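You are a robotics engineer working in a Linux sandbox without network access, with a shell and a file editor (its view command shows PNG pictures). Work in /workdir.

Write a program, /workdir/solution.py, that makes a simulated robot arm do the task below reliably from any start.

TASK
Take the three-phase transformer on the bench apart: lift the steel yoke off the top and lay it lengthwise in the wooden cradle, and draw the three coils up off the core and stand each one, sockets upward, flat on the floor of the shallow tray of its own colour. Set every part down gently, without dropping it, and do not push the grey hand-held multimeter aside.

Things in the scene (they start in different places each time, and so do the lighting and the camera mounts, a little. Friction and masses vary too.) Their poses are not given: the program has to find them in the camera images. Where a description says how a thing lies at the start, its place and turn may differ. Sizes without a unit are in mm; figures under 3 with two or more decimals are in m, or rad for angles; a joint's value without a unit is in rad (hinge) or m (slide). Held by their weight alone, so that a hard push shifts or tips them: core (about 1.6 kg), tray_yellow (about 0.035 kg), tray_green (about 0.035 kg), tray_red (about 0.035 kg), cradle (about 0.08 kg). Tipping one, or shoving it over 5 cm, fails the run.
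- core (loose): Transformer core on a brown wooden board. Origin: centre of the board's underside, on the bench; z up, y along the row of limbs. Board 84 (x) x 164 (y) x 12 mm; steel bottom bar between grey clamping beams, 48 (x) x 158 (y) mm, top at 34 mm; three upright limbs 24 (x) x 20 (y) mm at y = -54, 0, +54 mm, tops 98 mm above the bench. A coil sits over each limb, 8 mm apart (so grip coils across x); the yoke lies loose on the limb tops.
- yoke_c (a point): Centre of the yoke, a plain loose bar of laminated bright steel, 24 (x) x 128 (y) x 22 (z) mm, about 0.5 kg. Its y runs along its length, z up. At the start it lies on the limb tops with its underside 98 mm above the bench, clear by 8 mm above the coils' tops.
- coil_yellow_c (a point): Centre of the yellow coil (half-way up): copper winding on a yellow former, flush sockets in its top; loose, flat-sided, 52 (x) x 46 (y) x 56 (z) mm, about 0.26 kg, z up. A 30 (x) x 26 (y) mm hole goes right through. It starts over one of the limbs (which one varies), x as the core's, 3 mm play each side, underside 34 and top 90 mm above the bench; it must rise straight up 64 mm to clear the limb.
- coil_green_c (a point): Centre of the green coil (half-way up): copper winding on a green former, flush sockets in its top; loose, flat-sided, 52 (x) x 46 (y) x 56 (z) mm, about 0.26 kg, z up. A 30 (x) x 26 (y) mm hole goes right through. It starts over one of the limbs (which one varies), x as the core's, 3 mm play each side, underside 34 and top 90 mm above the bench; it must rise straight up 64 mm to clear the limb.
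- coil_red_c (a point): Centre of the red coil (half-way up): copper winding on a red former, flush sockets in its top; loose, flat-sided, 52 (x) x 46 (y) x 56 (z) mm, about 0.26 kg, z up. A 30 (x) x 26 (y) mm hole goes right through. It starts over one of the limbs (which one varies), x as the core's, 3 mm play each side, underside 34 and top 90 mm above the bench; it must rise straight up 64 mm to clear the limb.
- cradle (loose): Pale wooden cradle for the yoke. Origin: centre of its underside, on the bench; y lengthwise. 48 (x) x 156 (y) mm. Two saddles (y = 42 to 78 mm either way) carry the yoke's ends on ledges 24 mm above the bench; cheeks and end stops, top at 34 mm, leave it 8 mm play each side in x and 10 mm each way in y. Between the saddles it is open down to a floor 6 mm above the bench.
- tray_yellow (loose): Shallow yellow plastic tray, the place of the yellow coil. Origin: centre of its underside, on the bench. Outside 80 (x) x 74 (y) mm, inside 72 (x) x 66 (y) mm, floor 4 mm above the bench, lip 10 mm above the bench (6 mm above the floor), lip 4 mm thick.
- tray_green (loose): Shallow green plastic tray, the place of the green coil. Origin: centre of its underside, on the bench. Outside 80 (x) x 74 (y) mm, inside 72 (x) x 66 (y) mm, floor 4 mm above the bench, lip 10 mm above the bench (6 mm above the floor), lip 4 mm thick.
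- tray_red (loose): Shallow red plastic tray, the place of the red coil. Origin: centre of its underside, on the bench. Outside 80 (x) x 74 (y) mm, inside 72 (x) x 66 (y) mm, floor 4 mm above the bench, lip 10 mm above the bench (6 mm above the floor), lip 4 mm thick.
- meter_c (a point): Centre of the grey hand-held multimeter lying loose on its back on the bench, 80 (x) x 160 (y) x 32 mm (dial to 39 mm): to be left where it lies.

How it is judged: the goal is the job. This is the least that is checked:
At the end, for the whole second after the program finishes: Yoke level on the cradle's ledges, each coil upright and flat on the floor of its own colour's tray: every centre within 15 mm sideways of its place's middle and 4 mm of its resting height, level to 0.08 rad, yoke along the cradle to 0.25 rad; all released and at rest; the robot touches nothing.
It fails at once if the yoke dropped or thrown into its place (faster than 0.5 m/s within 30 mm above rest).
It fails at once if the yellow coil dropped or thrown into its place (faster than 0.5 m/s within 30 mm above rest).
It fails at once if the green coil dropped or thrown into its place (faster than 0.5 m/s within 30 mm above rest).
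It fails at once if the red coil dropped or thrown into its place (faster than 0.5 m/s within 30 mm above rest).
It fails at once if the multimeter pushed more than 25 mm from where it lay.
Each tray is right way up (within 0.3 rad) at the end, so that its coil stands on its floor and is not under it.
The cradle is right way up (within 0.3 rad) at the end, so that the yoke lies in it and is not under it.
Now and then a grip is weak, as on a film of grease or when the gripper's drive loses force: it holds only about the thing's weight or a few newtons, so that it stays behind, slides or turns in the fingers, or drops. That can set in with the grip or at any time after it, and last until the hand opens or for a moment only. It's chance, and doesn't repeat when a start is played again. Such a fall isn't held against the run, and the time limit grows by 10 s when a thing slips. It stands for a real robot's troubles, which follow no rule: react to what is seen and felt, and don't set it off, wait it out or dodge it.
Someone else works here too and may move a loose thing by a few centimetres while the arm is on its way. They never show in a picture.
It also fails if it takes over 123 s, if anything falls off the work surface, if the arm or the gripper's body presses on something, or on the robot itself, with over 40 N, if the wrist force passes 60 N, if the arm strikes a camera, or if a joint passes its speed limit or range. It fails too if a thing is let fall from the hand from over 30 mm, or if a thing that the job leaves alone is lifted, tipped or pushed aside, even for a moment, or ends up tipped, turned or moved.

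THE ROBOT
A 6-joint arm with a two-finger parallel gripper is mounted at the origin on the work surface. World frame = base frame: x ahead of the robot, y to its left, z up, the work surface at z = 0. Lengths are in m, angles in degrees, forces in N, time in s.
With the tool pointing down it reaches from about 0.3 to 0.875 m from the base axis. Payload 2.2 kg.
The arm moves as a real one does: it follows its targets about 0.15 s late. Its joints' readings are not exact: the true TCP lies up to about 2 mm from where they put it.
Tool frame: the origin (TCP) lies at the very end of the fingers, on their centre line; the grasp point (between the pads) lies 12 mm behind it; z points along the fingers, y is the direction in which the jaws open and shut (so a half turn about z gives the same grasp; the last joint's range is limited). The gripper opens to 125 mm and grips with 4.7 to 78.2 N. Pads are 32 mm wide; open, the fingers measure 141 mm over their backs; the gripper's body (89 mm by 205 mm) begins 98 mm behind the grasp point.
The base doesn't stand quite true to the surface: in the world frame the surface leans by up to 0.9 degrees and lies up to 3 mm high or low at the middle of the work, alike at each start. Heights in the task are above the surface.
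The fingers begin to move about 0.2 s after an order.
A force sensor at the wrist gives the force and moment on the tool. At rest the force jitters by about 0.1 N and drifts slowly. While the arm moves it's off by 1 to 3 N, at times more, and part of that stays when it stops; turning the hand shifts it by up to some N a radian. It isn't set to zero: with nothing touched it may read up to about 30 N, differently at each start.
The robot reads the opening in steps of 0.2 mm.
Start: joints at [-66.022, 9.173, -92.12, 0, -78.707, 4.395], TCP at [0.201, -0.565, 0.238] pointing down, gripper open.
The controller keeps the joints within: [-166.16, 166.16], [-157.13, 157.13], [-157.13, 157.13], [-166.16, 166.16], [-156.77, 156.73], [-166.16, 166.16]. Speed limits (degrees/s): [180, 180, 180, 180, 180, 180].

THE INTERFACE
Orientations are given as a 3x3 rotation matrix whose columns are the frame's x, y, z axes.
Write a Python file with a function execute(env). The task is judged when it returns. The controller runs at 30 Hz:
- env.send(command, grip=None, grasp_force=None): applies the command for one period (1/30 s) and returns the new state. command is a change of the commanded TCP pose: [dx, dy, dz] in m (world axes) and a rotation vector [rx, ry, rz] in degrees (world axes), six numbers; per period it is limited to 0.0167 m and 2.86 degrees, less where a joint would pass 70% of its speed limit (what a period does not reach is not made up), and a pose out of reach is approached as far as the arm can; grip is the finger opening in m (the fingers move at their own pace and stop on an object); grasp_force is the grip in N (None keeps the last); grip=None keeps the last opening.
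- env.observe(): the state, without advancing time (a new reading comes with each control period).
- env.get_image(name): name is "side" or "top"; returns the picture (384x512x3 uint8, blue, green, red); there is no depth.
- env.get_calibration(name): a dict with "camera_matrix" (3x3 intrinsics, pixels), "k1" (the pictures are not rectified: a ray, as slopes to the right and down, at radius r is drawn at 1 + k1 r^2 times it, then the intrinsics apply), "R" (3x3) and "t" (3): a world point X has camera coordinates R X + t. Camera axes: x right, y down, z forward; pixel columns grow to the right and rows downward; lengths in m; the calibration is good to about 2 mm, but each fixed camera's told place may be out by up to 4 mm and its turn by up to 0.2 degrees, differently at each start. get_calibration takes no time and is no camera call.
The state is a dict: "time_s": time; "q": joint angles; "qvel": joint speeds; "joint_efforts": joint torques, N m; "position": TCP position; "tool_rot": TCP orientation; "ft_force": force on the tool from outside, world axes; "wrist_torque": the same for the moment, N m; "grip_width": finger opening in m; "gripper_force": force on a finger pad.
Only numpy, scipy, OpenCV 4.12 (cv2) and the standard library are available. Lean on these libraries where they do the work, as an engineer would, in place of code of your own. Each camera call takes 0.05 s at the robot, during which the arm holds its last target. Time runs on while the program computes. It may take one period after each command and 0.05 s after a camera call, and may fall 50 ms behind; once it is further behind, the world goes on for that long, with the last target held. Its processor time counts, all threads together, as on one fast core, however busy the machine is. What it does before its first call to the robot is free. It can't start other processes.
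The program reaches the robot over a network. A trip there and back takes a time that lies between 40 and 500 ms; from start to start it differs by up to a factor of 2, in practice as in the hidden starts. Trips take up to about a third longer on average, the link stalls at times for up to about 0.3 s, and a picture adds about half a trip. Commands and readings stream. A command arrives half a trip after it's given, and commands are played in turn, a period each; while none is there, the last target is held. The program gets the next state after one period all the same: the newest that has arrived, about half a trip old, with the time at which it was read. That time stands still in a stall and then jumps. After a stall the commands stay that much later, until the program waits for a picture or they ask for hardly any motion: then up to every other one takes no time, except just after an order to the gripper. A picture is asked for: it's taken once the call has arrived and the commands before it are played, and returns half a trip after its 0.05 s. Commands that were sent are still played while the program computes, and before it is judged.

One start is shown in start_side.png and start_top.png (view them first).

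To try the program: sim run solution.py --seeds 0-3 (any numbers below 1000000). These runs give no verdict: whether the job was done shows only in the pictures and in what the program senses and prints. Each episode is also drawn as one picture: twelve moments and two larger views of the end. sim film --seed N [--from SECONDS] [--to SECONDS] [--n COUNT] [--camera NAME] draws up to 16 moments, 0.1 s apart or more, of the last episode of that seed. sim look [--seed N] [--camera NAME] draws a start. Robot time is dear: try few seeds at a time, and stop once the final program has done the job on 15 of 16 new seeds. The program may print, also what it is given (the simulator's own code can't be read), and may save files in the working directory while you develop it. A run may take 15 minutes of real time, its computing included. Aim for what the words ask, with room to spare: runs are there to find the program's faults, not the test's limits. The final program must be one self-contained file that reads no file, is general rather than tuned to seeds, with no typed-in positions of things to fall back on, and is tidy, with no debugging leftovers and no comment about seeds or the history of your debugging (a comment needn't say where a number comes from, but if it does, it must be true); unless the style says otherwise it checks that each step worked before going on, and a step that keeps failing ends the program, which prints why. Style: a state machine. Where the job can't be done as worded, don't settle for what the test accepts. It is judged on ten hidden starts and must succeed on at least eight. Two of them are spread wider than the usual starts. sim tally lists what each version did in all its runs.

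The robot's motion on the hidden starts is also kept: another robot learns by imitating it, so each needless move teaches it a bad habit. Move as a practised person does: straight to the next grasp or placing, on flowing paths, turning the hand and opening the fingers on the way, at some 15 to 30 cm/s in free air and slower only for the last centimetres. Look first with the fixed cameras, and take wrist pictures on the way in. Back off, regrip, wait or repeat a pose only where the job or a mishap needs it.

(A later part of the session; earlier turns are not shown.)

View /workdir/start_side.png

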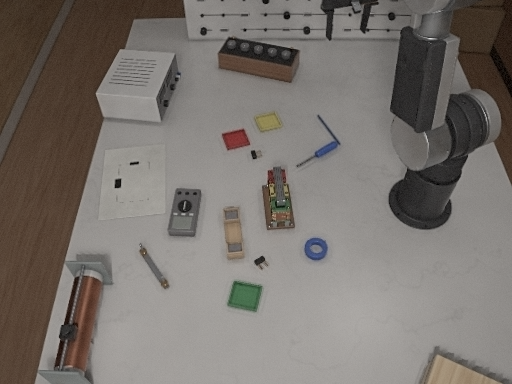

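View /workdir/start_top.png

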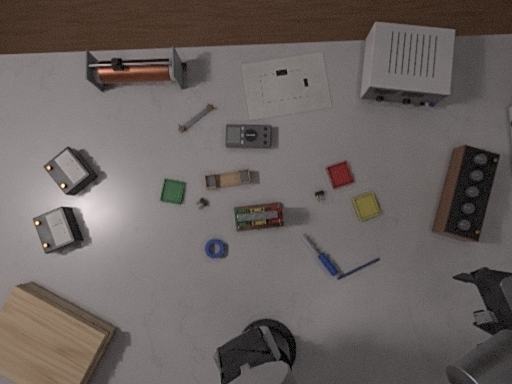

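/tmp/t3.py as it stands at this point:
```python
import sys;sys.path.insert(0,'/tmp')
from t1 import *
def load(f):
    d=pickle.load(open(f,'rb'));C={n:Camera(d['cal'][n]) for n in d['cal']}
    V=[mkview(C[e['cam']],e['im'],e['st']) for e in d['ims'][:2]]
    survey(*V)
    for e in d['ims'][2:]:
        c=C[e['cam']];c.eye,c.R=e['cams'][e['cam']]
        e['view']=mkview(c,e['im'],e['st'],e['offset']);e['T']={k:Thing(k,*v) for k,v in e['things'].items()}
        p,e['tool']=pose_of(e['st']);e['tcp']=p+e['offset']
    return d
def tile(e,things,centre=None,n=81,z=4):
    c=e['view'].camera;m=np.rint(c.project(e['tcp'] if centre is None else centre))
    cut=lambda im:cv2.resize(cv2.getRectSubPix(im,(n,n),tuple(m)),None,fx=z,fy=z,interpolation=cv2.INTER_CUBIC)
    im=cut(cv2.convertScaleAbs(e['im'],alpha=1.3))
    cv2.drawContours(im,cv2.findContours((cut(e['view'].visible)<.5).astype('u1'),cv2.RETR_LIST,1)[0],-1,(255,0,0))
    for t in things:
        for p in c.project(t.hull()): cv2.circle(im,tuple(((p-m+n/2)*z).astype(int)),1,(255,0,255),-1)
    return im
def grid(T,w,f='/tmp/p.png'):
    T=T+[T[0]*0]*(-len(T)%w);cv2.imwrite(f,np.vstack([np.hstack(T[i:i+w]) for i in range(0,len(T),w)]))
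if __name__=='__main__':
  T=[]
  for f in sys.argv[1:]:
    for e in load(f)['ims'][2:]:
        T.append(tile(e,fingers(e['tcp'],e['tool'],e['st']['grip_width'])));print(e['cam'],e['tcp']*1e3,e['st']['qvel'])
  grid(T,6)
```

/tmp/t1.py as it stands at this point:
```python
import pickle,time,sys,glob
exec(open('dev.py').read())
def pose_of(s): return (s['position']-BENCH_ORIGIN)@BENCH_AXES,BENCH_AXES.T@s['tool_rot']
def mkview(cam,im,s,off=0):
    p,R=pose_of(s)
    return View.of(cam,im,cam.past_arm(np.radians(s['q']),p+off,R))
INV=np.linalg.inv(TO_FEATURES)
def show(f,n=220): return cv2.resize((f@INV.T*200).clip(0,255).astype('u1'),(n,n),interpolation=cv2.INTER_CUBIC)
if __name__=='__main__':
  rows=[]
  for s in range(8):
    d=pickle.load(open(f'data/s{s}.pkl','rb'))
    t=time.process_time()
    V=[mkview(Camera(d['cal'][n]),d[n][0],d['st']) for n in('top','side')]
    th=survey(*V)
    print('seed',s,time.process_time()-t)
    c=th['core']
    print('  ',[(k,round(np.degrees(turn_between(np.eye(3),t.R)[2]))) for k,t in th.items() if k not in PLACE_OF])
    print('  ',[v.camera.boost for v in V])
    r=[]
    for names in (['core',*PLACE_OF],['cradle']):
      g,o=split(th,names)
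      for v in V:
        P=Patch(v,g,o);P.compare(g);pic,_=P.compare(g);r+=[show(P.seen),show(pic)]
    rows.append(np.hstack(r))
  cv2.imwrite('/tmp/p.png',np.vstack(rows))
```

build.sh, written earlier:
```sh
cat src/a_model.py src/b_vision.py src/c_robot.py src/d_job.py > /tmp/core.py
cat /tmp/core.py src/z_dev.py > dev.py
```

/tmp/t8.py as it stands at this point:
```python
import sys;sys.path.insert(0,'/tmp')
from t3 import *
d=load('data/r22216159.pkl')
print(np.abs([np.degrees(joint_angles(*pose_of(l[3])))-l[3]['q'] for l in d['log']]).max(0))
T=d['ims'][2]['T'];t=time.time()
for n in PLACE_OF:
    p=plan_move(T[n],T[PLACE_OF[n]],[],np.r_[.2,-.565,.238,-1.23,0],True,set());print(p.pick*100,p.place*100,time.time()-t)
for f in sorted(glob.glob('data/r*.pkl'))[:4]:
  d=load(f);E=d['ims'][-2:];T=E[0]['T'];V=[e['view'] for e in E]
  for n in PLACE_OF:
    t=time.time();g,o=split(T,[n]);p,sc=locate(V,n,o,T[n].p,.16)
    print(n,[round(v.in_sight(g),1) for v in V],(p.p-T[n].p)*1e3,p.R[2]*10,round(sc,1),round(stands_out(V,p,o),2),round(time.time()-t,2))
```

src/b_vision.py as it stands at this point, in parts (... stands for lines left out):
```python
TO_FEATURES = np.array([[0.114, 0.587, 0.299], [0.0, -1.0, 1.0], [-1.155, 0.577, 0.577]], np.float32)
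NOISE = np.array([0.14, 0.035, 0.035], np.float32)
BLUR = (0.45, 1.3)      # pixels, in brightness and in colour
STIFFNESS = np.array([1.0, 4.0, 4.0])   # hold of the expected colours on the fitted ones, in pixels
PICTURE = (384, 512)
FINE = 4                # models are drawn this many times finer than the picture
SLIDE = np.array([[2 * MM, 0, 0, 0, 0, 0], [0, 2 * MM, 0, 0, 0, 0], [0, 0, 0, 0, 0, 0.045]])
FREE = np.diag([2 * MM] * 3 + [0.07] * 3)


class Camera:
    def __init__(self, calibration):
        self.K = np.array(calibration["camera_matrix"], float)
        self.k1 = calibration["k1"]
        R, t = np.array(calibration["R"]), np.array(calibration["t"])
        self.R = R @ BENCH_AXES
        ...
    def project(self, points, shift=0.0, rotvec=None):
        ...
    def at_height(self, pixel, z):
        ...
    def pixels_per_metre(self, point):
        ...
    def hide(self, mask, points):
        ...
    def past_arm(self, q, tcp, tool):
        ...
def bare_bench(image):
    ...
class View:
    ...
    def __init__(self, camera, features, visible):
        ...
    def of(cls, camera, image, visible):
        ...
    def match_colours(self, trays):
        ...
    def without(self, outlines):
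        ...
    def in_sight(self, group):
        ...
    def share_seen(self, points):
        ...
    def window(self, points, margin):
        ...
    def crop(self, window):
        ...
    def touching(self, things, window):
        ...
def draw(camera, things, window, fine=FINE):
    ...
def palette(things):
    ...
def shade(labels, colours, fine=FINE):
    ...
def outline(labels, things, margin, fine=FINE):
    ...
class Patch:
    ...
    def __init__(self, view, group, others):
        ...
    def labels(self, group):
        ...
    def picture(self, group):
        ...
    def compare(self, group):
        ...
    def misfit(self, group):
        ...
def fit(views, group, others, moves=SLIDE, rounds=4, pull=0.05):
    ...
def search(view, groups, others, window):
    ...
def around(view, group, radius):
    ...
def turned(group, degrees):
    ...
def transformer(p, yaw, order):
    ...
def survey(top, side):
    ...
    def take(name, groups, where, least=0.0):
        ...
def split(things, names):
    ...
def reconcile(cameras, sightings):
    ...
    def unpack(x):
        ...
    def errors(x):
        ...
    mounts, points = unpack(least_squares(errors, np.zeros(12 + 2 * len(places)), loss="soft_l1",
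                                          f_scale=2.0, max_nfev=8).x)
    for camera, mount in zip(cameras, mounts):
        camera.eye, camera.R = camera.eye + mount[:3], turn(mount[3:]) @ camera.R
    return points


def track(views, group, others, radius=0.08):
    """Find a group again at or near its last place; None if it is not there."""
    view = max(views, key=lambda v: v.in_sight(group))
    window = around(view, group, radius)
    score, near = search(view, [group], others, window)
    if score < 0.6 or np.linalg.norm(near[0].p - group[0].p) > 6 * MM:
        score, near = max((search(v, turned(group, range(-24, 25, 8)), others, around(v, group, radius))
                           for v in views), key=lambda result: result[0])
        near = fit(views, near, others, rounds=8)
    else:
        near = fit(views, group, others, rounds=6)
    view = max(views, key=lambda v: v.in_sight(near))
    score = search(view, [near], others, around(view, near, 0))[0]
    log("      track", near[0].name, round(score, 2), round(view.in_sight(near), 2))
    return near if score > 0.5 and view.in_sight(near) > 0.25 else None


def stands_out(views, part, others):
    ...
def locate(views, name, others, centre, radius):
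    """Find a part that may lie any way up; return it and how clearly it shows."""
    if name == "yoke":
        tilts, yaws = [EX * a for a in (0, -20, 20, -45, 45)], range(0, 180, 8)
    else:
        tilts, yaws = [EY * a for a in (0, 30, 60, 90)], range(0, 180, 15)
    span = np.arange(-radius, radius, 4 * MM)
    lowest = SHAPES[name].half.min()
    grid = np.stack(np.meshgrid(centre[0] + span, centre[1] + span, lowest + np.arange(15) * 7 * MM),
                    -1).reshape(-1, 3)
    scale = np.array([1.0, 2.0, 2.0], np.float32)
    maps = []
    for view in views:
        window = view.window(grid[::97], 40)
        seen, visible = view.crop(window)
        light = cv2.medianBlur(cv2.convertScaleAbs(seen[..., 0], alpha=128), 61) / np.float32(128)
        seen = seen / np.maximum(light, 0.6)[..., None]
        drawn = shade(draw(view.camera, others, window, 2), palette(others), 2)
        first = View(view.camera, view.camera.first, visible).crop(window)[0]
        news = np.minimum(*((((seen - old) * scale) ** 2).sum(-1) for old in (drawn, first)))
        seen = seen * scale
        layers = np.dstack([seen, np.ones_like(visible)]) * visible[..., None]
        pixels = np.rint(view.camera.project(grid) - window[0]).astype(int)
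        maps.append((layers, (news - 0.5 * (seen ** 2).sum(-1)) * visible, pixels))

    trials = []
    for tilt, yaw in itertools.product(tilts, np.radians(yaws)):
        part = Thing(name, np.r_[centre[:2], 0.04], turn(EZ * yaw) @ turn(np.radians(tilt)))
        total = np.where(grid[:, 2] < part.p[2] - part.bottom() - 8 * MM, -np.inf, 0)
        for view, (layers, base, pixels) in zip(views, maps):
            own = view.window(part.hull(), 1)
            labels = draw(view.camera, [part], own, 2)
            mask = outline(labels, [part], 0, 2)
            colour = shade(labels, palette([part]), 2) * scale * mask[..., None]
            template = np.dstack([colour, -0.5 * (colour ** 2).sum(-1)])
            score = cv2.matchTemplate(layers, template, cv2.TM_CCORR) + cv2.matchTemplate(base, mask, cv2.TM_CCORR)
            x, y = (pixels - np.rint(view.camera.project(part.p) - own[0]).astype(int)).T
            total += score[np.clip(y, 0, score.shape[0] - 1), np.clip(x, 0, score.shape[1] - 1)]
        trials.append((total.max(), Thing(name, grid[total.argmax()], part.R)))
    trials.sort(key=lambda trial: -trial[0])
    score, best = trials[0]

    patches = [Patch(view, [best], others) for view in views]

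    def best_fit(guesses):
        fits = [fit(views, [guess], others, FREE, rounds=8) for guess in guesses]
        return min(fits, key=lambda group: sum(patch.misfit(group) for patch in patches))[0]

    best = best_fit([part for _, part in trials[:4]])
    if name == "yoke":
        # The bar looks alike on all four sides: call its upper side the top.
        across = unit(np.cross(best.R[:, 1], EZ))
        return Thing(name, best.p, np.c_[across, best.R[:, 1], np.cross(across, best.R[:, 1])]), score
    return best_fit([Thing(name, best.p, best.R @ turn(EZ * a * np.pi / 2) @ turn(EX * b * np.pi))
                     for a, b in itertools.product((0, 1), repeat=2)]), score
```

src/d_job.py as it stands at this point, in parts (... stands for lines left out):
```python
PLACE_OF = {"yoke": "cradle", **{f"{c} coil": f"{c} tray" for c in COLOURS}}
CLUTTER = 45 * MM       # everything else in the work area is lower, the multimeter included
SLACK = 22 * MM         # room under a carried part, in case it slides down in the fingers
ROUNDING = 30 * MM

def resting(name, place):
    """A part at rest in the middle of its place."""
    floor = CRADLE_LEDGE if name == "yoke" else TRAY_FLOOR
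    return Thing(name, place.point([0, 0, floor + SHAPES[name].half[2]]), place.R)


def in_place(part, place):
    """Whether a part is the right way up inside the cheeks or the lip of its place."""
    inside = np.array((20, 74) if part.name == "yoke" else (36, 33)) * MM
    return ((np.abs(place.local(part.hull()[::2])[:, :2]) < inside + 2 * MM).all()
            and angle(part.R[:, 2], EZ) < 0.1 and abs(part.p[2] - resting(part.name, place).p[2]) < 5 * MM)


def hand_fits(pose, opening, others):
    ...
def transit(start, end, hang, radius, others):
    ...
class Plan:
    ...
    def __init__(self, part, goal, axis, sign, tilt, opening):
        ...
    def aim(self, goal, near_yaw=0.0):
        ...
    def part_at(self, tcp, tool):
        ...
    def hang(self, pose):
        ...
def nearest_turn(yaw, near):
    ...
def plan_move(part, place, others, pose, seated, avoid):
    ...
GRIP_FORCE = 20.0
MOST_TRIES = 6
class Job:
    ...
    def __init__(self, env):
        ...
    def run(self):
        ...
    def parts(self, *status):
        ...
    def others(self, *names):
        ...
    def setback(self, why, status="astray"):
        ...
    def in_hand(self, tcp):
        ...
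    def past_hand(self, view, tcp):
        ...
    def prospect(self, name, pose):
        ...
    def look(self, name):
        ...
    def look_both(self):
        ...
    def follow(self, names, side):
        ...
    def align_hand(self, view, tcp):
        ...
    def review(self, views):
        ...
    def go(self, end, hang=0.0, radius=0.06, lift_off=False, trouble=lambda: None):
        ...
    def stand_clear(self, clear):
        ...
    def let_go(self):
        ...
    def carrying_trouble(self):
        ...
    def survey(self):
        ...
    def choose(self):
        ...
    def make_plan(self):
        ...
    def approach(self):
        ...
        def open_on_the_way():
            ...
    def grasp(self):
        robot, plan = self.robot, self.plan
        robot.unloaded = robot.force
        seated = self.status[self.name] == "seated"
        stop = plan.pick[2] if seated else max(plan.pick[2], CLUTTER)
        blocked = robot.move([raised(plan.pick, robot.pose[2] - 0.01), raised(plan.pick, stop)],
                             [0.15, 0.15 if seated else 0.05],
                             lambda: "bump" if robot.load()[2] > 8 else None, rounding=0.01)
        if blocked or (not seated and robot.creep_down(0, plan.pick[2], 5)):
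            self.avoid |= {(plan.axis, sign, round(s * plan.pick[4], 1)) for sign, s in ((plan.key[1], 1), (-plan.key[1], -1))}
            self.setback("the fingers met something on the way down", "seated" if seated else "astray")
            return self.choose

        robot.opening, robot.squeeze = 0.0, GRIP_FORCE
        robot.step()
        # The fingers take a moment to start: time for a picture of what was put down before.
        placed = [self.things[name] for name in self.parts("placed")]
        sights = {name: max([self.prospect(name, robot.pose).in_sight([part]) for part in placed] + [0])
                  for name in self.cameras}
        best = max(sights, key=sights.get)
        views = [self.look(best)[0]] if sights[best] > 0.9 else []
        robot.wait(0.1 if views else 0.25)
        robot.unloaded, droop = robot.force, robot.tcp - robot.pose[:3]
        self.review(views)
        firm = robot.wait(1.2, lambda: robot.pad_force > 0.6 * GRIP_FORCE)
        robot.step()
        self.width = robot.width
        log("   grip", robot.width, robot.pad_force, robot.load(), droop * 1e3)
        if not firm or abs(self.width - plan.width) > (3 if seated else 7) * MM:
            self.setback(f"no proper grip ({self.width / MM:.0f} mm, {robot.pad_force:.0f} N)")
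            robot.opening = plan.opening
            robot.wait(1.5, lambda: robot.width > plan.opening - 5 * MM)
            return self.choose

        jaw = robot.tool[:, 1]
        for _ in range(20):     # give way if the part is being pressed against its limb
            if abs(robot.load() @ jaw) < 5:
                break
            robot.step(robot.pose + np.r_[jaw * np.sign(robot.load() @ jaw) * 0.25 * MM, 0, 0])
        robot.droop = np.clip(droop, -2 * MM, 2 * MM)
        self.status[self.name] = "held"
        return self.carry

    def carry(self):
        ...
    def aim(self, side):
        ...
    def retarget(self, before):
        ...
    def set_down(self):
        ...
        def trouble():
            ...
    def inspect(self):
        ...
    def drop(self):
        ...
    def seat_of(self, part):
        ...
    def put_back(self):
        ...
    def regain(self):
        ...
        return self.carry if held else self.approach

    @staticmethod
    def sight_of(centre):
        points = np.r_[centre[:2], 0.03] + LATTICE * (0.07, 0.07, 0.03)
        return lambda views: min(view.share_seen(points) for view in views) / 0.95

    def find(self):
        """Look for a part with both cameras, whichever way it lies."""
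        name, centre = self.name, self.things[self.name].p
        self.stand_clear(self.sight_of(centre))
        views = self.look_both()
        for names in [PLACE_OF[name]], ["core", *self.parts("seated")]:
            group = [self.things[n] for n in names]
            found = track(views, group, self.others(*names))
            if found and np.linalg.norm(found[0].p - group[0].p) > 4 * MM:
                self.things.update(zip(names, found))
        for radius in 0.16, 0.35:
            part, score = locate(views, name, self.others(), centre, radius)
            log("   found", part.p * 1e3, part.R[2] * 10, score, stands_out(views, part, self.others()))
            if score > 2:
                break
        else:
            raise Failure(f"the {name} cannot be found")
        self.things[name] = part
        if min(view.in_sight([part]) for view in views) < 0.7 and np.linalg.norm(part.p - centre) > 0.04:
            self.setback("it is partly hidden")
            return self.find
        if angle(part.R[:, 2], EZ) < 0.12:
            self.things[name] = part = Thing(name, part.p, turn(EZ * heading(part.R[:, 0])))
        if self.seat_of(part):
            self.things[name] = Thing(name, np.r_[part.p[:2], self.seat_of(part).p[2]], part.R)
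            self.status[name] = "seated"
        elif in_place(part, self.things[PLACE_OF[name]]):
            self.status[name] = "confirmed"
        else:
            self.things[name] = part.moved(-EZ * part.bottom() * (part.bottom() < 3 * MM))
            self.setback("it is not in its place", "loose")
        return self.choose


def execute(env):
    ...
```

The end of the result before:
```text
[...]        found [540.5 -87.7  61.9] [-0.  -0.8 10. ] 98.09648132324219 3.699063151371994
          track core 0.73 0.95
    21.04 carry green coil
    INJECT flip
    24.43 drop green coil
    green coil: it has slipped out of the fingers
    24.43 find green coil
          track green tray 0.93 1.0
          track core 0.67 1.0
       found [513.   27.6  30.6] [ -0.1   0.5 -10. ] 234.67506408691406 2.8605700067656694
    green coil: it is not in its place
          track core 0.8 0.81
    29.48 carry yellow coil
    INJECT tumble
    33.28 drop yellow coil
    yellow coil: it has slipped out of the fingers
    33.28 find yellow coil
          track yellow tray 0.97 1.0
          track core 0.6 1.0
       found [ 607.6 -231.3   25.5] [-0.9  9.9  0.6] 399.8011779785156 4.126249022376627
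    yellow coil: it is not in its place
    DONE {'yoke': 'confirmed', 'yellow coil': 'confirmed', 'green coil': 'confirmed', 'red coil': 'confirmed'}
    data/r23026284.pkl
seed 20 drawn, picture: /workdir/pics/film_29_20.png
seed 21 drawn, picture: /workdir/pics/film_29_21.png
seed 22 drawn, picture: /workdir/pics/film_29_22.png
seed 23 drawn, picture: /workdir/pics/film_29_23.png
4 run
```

```bash
cd /workdir; cat > /tmp/t10.py <<'E'
import sys;sys.path.insert(0,'/tmp')
from t3 import *
import t1
t1.log=lambda *a:0
T=[]
for f in sorted(glob.glob('data/r*.pkl')):
  d=load(f);I=d['ims']
  for i in range(2,len(I)-1):
    e=I[i];n=e['name']
    if e['cam']=='top' and e['status'][n]=='astray':
        E=I[i:i+2];V=[x['view'].without([g.point(CORNERS*(0.02,0.007,0.056)-EZ*.053) for g in fingers(x['tcp'],x['tool'],x['st']['grip_width'])]) for x in E]
        th=dict(e['T']);o=[t for k,t in th.items() if k!=n]
        for k in [PLACE_OF[n]]:
            g=track(V,[th[k]],[t for t in o if t.name!=k])
            if g: o=[t for t in o if t.name!=k]+g
        t=time.time();p,sc=locate(V,n,o,th[n].p,.2)
        print(len(T)//2,f,n,(p.p-th[n].p)*1e3,p.p*1e3,p.R[2]*10,round(p.bottom()*1e3),round(sc),round(time.time()-t,2))
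        for x in E:
            im=tile(x,[],p.p,55,6);c=x['view'].camera;m=np.rint(c.project(p.p))
            for q,nn in zip(p.point(p.shape.quads),p.shape.normals@p.R.T):
                if (c.eye-q[0])@nn>0:
                    for u in c.project(q): cv2.circle(im,tuple(((u-m+27.5)*6).astype(int)),1,(255,255,0),-1)
            cv2.putText(im,f'{len(T)//2}',(5,20),0,.7,(0,0,255),2);T.append(im)
grid(T,6)
E
OMP_NUM_THREADS=1 python3 /tmp/t10.py
```

View /tmp/p.png

```text
0 data/r23025014.pkl yoke [-106.9  -13.3 -120.8] [ 325.3 -114.7   18.1] [-0.   0.1 10. ] 7 43 1.73
1 data/r23025014.pkl green coil [  50.1   86.4 -117.2] [584.6 237.9  43.5] [ 1.7  0.9 -9.8] 10 255 0.95
2 data/r23025014.pkl red coil [-10.1  14.5 -46.5] [421.9 188.6  23.9] [-10.    0.    0.6] -4 612 0.96
3 data/r23025014.pkl yellow coil [ 181.4  198.2 -131.2] [709.9 206.5  24.9] [-9.9  1.1  0.3] -4 411 0.79
4 data/r23026284.pkl yoke [-113.  -136.9  -66.1] [462.6 217.9  35.1] [0.  3.7 9.3] 1 141 1.8
5 data/r23026284.pkl red coil [  16.9   26.7 -100.4] [540.5 -87.6  61.9] [-0.  -0.9 10. ] 32 98 0.96
6 data/r23026284.pkl green coil [  -2.7  -86.  -130.5] [513.   27.6  30.6] [ -0.1   0.5 -10. ] 1 235 0.93
7 data/r23026284.pkl yellow coil [  8.2 -25.4 -46.2] [ 607.8 -232.1   24.7] [-0.9 -9.9 -0.4] -2 400 0.83
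8 data/r23029745.pkl yoke [  1.   11.6 -34.7] [ 543.  -295.3   42.6] [ 0.  -1.2  9.9] 24 111 1.7
9 data/r23029745.pkl yellow coil [  3.2  22.4 -48.8] [576.  157.7  22.2] [ -0.5 -10.   -0.7] -4 400 0.85
10 data/r23029745.pkl green coil [  45.7   39.2 -102.6] [ 608.2 -119.2   61.7] [0.2 1.  9.9] 31 36 0.96
11 data/r23029745.pkl red coil [-136.   -87.9 -139. ] [395.6 -56.7  21.1] [-0.7 10.  -0.1] -4 481 0.81
12 data/r23032708.pkl yoke [-11.5 -15.8 -45.4] [381.6 377.7  40.8] [0.  2.9 9.6] 12 201 1.85
13 data/r23032708.pkl red coil [ 11.2   4.3 -37. ] [ 613.8 -136.5   40. ] [-1.2 -1.9  9.7] 5 150 0.98
14 data/r23032708.pkl green coil [   6.5   19.4 -135.6] [559.6 266.7  25.7] [-0.8 -9.8 -1.7] -4 368 0.93
15 data/r23032708.pkl yellow coil [  19.3   46.8 -103.1] [601.7 114.2  62.8] [ 0.1 -0.5 10. ] 33 24 0.88
```

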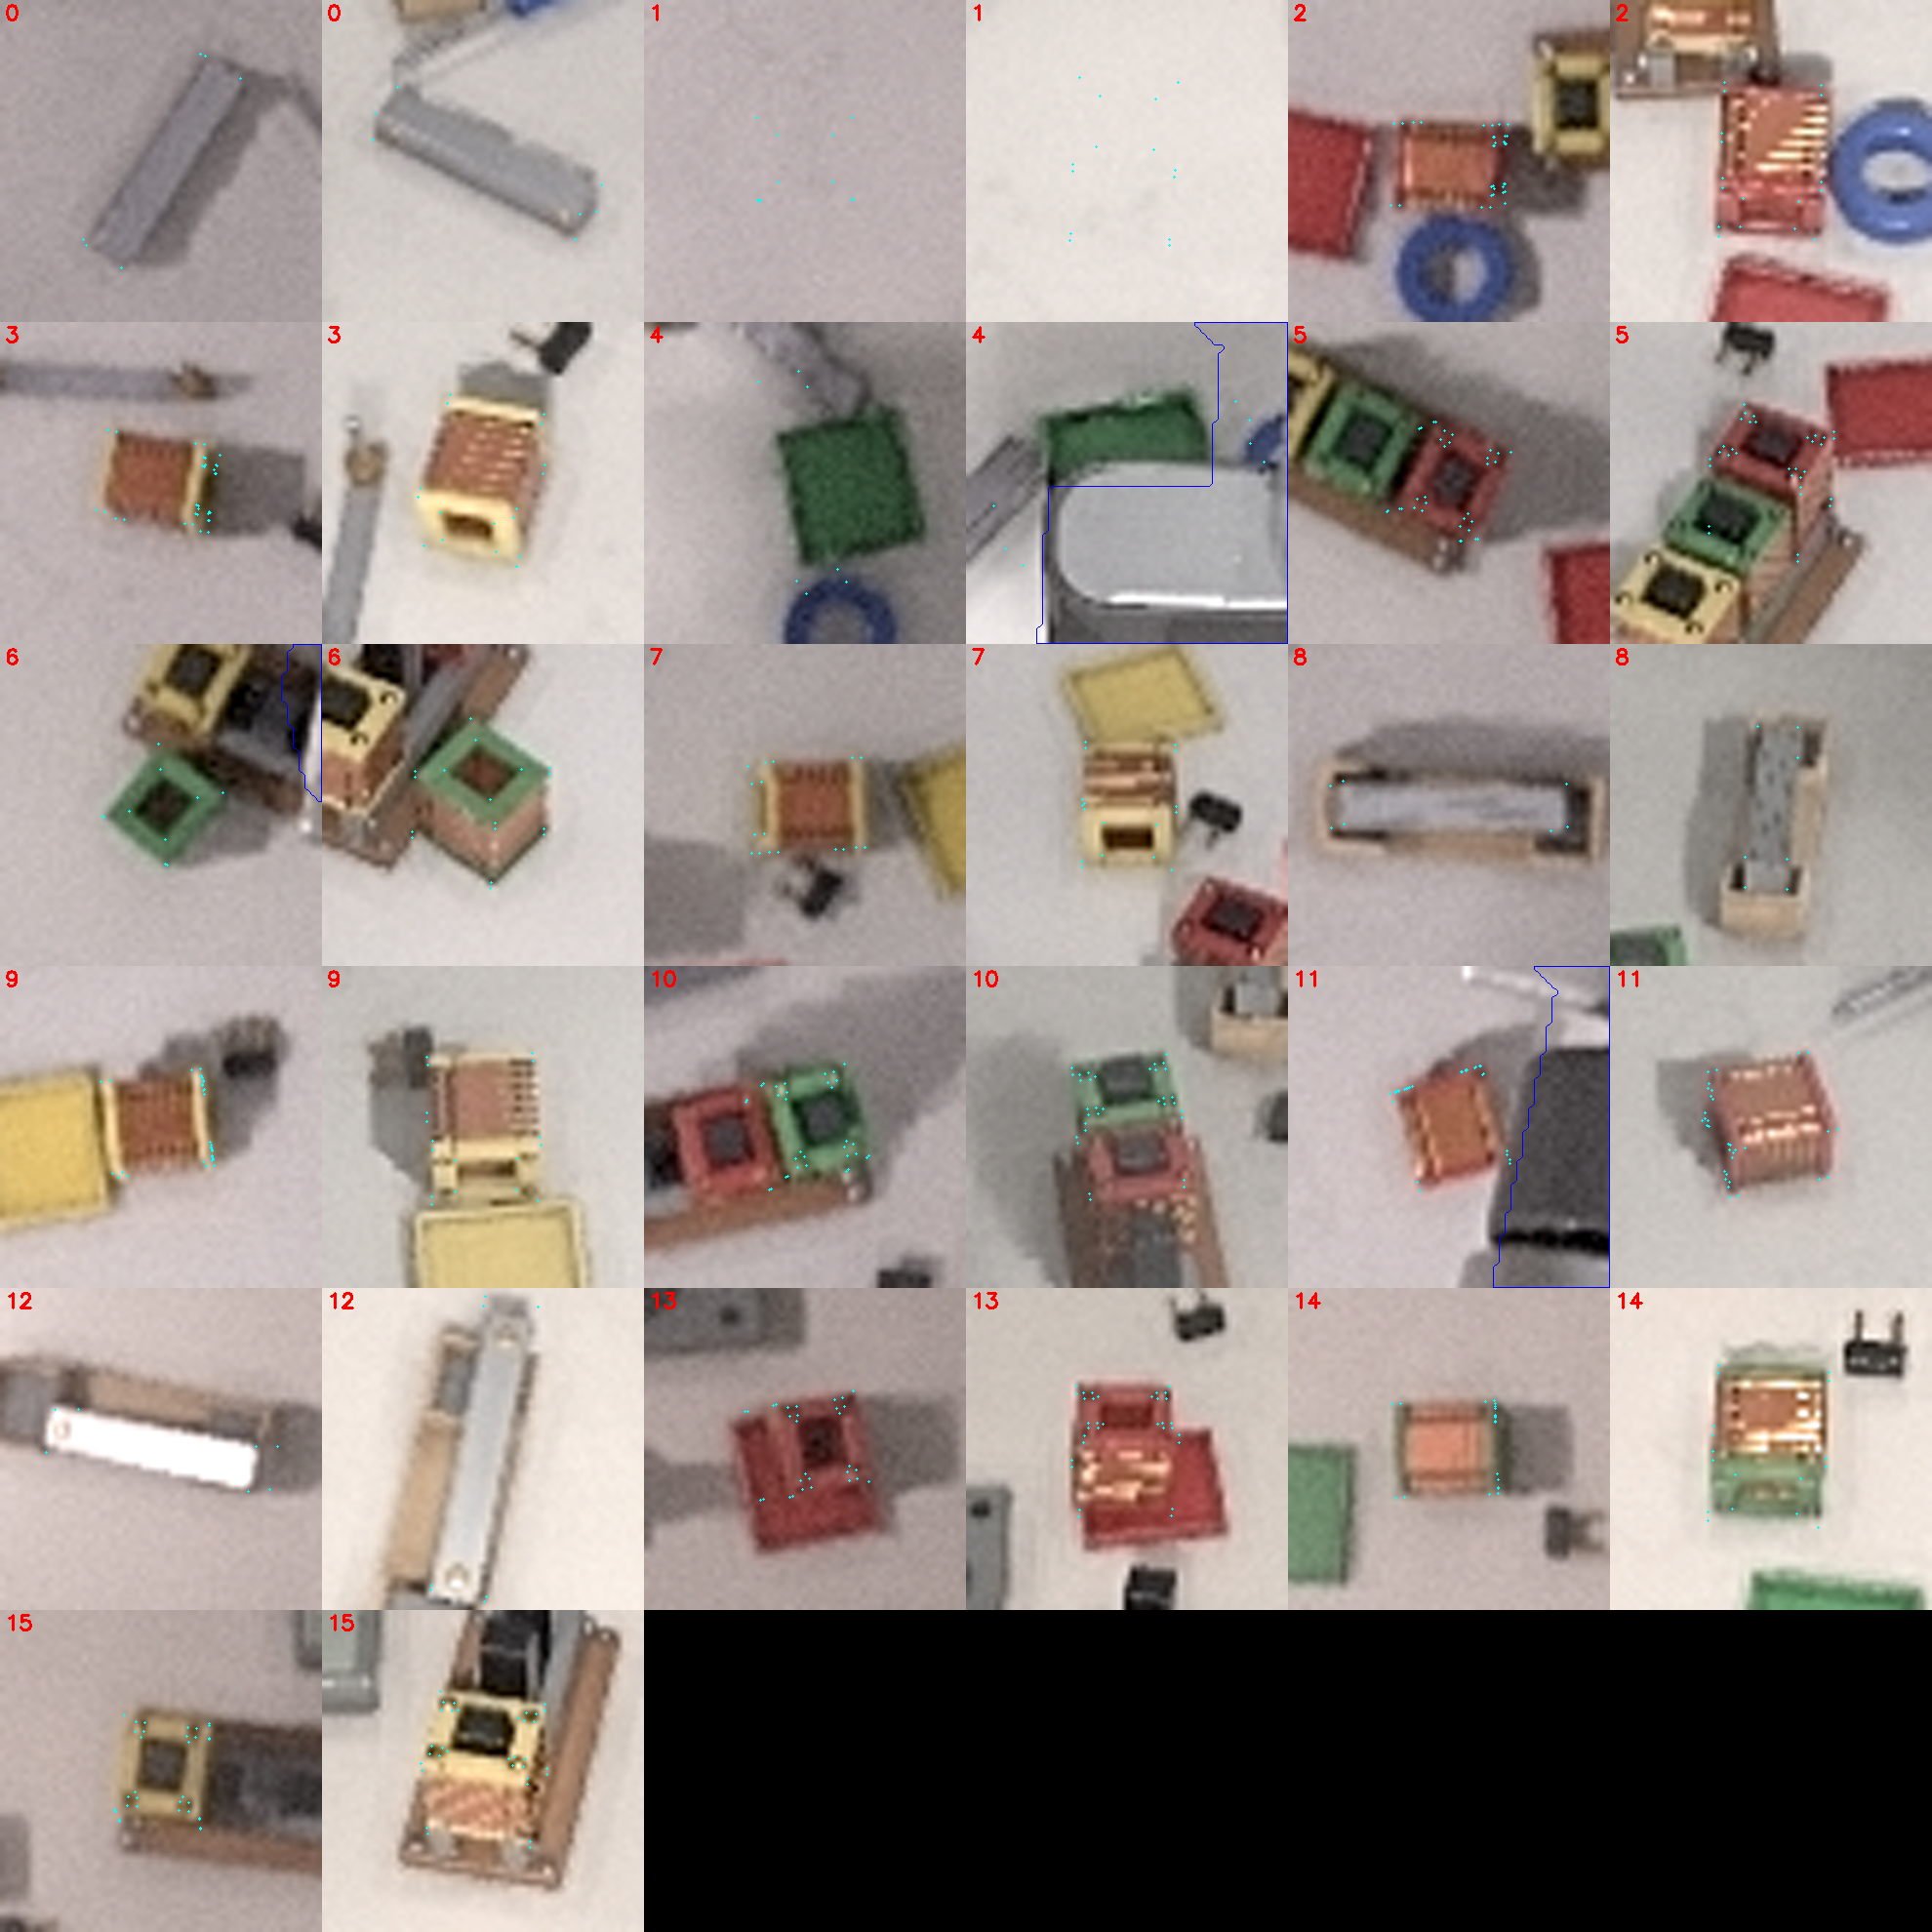

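```bash
cd /workdir; python3 - <<'E'
s=open('src/b_vision.py').read()
s=s.replace("    scale = np.array([1.0, 2.0, 2.0], np.float32)\n","    scale = np.array([1.0, 2.0, 2.0], np.float32)\n    strict = np.array([0.4, 0.9, 0.9], np.float32)     # brightness varies more than colour\n")
s=s.replace("(news - 0.5 * (seen ** 2).sum(-1)) * visible","(news - seen ** 2 @ strict) * visible")
s=s.replace("np.dstack([colour, -0.5 * (colour ** 2).sum(-1)])","np.dstack([2 * colour * strict, -(colour ** 2 @ strict)])")
s=s.replace("range(-24, 25, 8)), others","range(-sweep, sweep + 1, 8)), others").replace("others, radius=0.08):","others, radius=0.08, sweep=24):")
s=s.replace('''    best = best_fit([part for _, part in trials[:4]])
''','''    best = best_fit([part for _, part in trials[:4]])
    # A part that is nearly flat on a face is taken as flat, unless the pictures disagree.
    axis = np.abs(best.R[2]).argmax()
    up = best.R[:, axis] * np.sign(best.R[2, axis])
    flat = fit(views, [best.moved(0, unit(np.cross(up, EZ)) * angle(up, EZ))], others, LEVEL, rounds=6)
    errors = [sum(patch.misfit(group) for patch in patches) for group in (flat, [best])]
    log("      flat", np.degrees(angle(up, EZ)).round(), errors)
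    if errors[0] < 1.06 * errors[1]:
        best, moves = flat[0], LEVEL
''')
s=s.replace("    def best_fit(guesses):\n        fits = [fit(views, [guess], others, FREE, rounds=8)","    moves = FREE\n\n    def best_fit(guesses):\n        fits = [fit(views, [guess], others, moves, rounds=8)")
s=s.replace("FREE = np.diag([2 * MM] * 3 + [0.07] * 3)\n","FREE = np.diag([2 * MM] * 3 + [0.07] * 3)\nLEVEL = FREE[[0, 1, 2, 5]]\n")
s=s.replace("patches = [Patch(view, [best], others) for view in views]\n\n    moves","patches = [Patch(view, [best], others) for view in views]\n    moves")
open('src/b_vision.py','w').write(s)

s=open('src/d_job.py').read()
s=s.replace('''def in_place(part, place):''','''def in_place(part, place, doubt=2 * MM):''').replace("< inside + 2 * MM)","< inside + doubt)")
a=s.index("        for names in [PLACE_OF[name]], [");b=s.index("        for radius in 0.16")
s=s[:a]+'''        unseen = self.update_supports(views)
'''+s[b:]
s=s.replace("for radius in 0.16, 0.35:\n            part, score = locate(views, name, self.others(), centre, radius)","for radius in 0.22, 0.4:\n            part, score = locate(views, name, self.others(), centre, radius)")
s=s.replace("if score > 2:","if score > (10 if name == \"yoke\" else 100) or (score > 0 and self.seat_of(part)) or radius > 0.3 and score > 5:")
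s=s.replace('''        if angle(part.R[:, 2], EZ) < 0.12:
            self.things[name] = part = Thing(name, part.p, turn(EZ * heading(part.R[:, 0])))
''','''        if unseen:
            self.update_supports([view.without([part.hull()]) for view in views])
''')
s=s.replace("self.things[name] = Thing(name, np.r_[part.p[:2], self.seat_of(part).p[2]], part.R)","self.things[name] = self.seat_of(part).moved((part.p - self.seat_of(part).p) * (1, 1, 0))")
s=s.replace("elif in_place(part, self.things[PLACE_OF[name]]):","elif in_place(part, self.things[PLACE_OF[name]], doubt=-MM):")
s=s.replace('''    def find(self):''','''    def update_supports(self, views):
        """Follow the core, trays and cradle, which a falling part may shift; True if one is missed."""
        missed = False
        groups = [["core", *self.parts("seated")]]
        groups += [[place] + [name] * (name in self.parts("placed", "confirmed")) for name, place in PLACE_OF.items()]
        for names in groups:
            group, others = [self.things[name] for name in names], self.others(*names)
            if max(view.in_sight(group) for view in views) < 0.4:
                continue
            found = track(views, group, others) or (names[0] != "core" and track(views, group, others, 0.25, 88))
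            missed |= not found
            if found and np.abs(found[0].hull() - group[0].hull()).max() > 3 * MM:
                self.things.update(zip(names, found))
        return missed

    def find(self):''')
s=s.replace("if blocked or (not seated and robot.creep_down(0, plan.pick[2], 5)):","if not (blocked or seated) and robot.creep_down(0, plan.pick[2], 4):\n            blocked = robot.tcp[2] > plan.pick[2] + 6 * MM\n        if blocked:")
open('src/d_job.py','w').write(s)
s=open('/tmp/t10.py').read()
s=s.replace("for k in [PLACE_OF[n]]:","for k in PLACE_OF.values():").replace("g=track(V,[th[k]],[t for t in o if t.name!=k])","g=track(V,[th[k]],[t for t in o if t.name!=k]) or track(V,[th[k]],[t for t in o if t.name!=k],.25,88)").replace("th[n].p,.2)","th[n].p,.22)").replace("t1.log=lambda *a:0","t1.log=lambda *a:'flat' in a[0] and print(*a,end=' ')")
open('/tmp/t10.py','w').write(s)
E
sh build.sh; OMP_NUM_THREADS=1 python3 /tmp/t10.py | sed 's/np.float64//g'
```

View /tmp/p.png

```text
      flat 3.0 [(1239.1168474849546), (1134.2509417636902)] 0 data/r23025014.pkl yoke [-106.9  -13.3 -120.8] [ 325.3 -114.7   18.1] [-0.   0.1 10. ] 7 42 2.19
      flat 2.0 [(1432.2553827401716), (1356.9651516570884)] 1 data/r23025014.pkl green coil [  34.3  -98.5 -130.6] [568.8  53.   30.2] [  0.   0. -10.] 2 241 1.1
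      flat 3.0 [(3584.009554137846), (3538.692502295564)] 2 data/r23025014.pkl red coil [-10.1  14.9 -46.2] [422.  189.   24.1] [-10.  -0.  -0.] -2 596 1.19
      flat 5.0 [(1835.4700815642718), (1818.8221352891123)] 3 data/r23025014.pkl yellow coil [ 180.3  199.4 -130.8] [708.8 207.6  25.3] [-10.   0.   0.] -1 397 1.04
      flat 5.0 [(3773.489397125033), (3703.4166355353827)] 4 data/r23026284.pkl yoke [ -27.4 -112.1  -84.1] [548.2 242.7  17.1] [ 0.  0. 10.] 6 69 2.8
      flat 4.0 [(3295.2621685501817), (3055.1995929093355)] 5 data/r23026284.pkl red coil [  16.9   26.7 -100.4] [540.5 -87.6  61.9] [-0.  -0.9 10. ] 32 73 1.19
      flat 4.0 [(1708.866565881001), (1661.1217218389384)] 6 data/r23026284.pkl green coil [  -3.7  -87.3 -131.5] [512.   26.3  29.6] [ 0.  0. 10.] 2 223 1.18
      flat 1.0 [(1684.8493120533267), (1624.5678251342754)] 7 data/r23026284.pkl yellow coil [  7.3 -24.9 -44. ] [ 607.  -231.6   26.8] [  0. -10.   0.] 4 392 1.03
      flat 31.0 [(1673.7884249519557), (1597.5078331120312)] 8 data/r23029745.pkl yoke [ 21.3   6.9 -52.1] [ 563.3 -299.9   25.3] [ 0.  0. 10.] 14 30 2.24
      flat 4.0 [(2452.523319979713), (2272.7279834793844)] 9 data/r23029745.pkl yellow coil [  3.2  22.4 -48.8] [576.  157.7  22.2] [ -0.5 -10.   -0.7] -4 382 1.12
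      flat 6.0 [(2261.386218085252), (2096.070389614414)] 10 data/r23029745.pkl green coil [  45.7   39.2 -102.6] [ 608.2 -119.2   61.7] [0.2 1.  9.9] 31 16 1.28
      flat 9.0 [(1722.9786951825954), (1568.0669570669997)] 11 data/r23029745.pkl red coil [-135.7  -87.7 -138.3] [395.9 -56.5  21.8] [-0.5 10.  -0.1] -3 471 1.12
      flat 16.0 [(2078.854231898459), (1790.4116290452143)] 12 data/r23032708.pkl yoke [-11.2 -15.3 -45. ] [381.9 378.2  41.2] [0.  2.8 9.6] 13 209 2.68
      flat 9.0 [(1554.9451703688942), (1412.9684699174877)] 13 data/r23032708.pkl red coil [ 11.2   4.3 -37. ] [ 613.8 -136.5   40. ] [-1.2 -1.9  9.7] 5 129 1.19
      flat 7.0 [(1460.3783992084063), (1480.4791311313165)] 14 data/r23032708.pkl green coil [   5.7   15.6 -136.5] [558.9 262.9  24.8] [ -0. -10.  -0.] 2 358 1.35
      flat 3.0 [(1584.7747168236197), (1604.178758961103)] 15 data/r23032708.pkl yellow coil [  19.4   46.2 -102.7] [601.7 113.6  63.2] [-0. -0. 10.] 35 22 1.09
```

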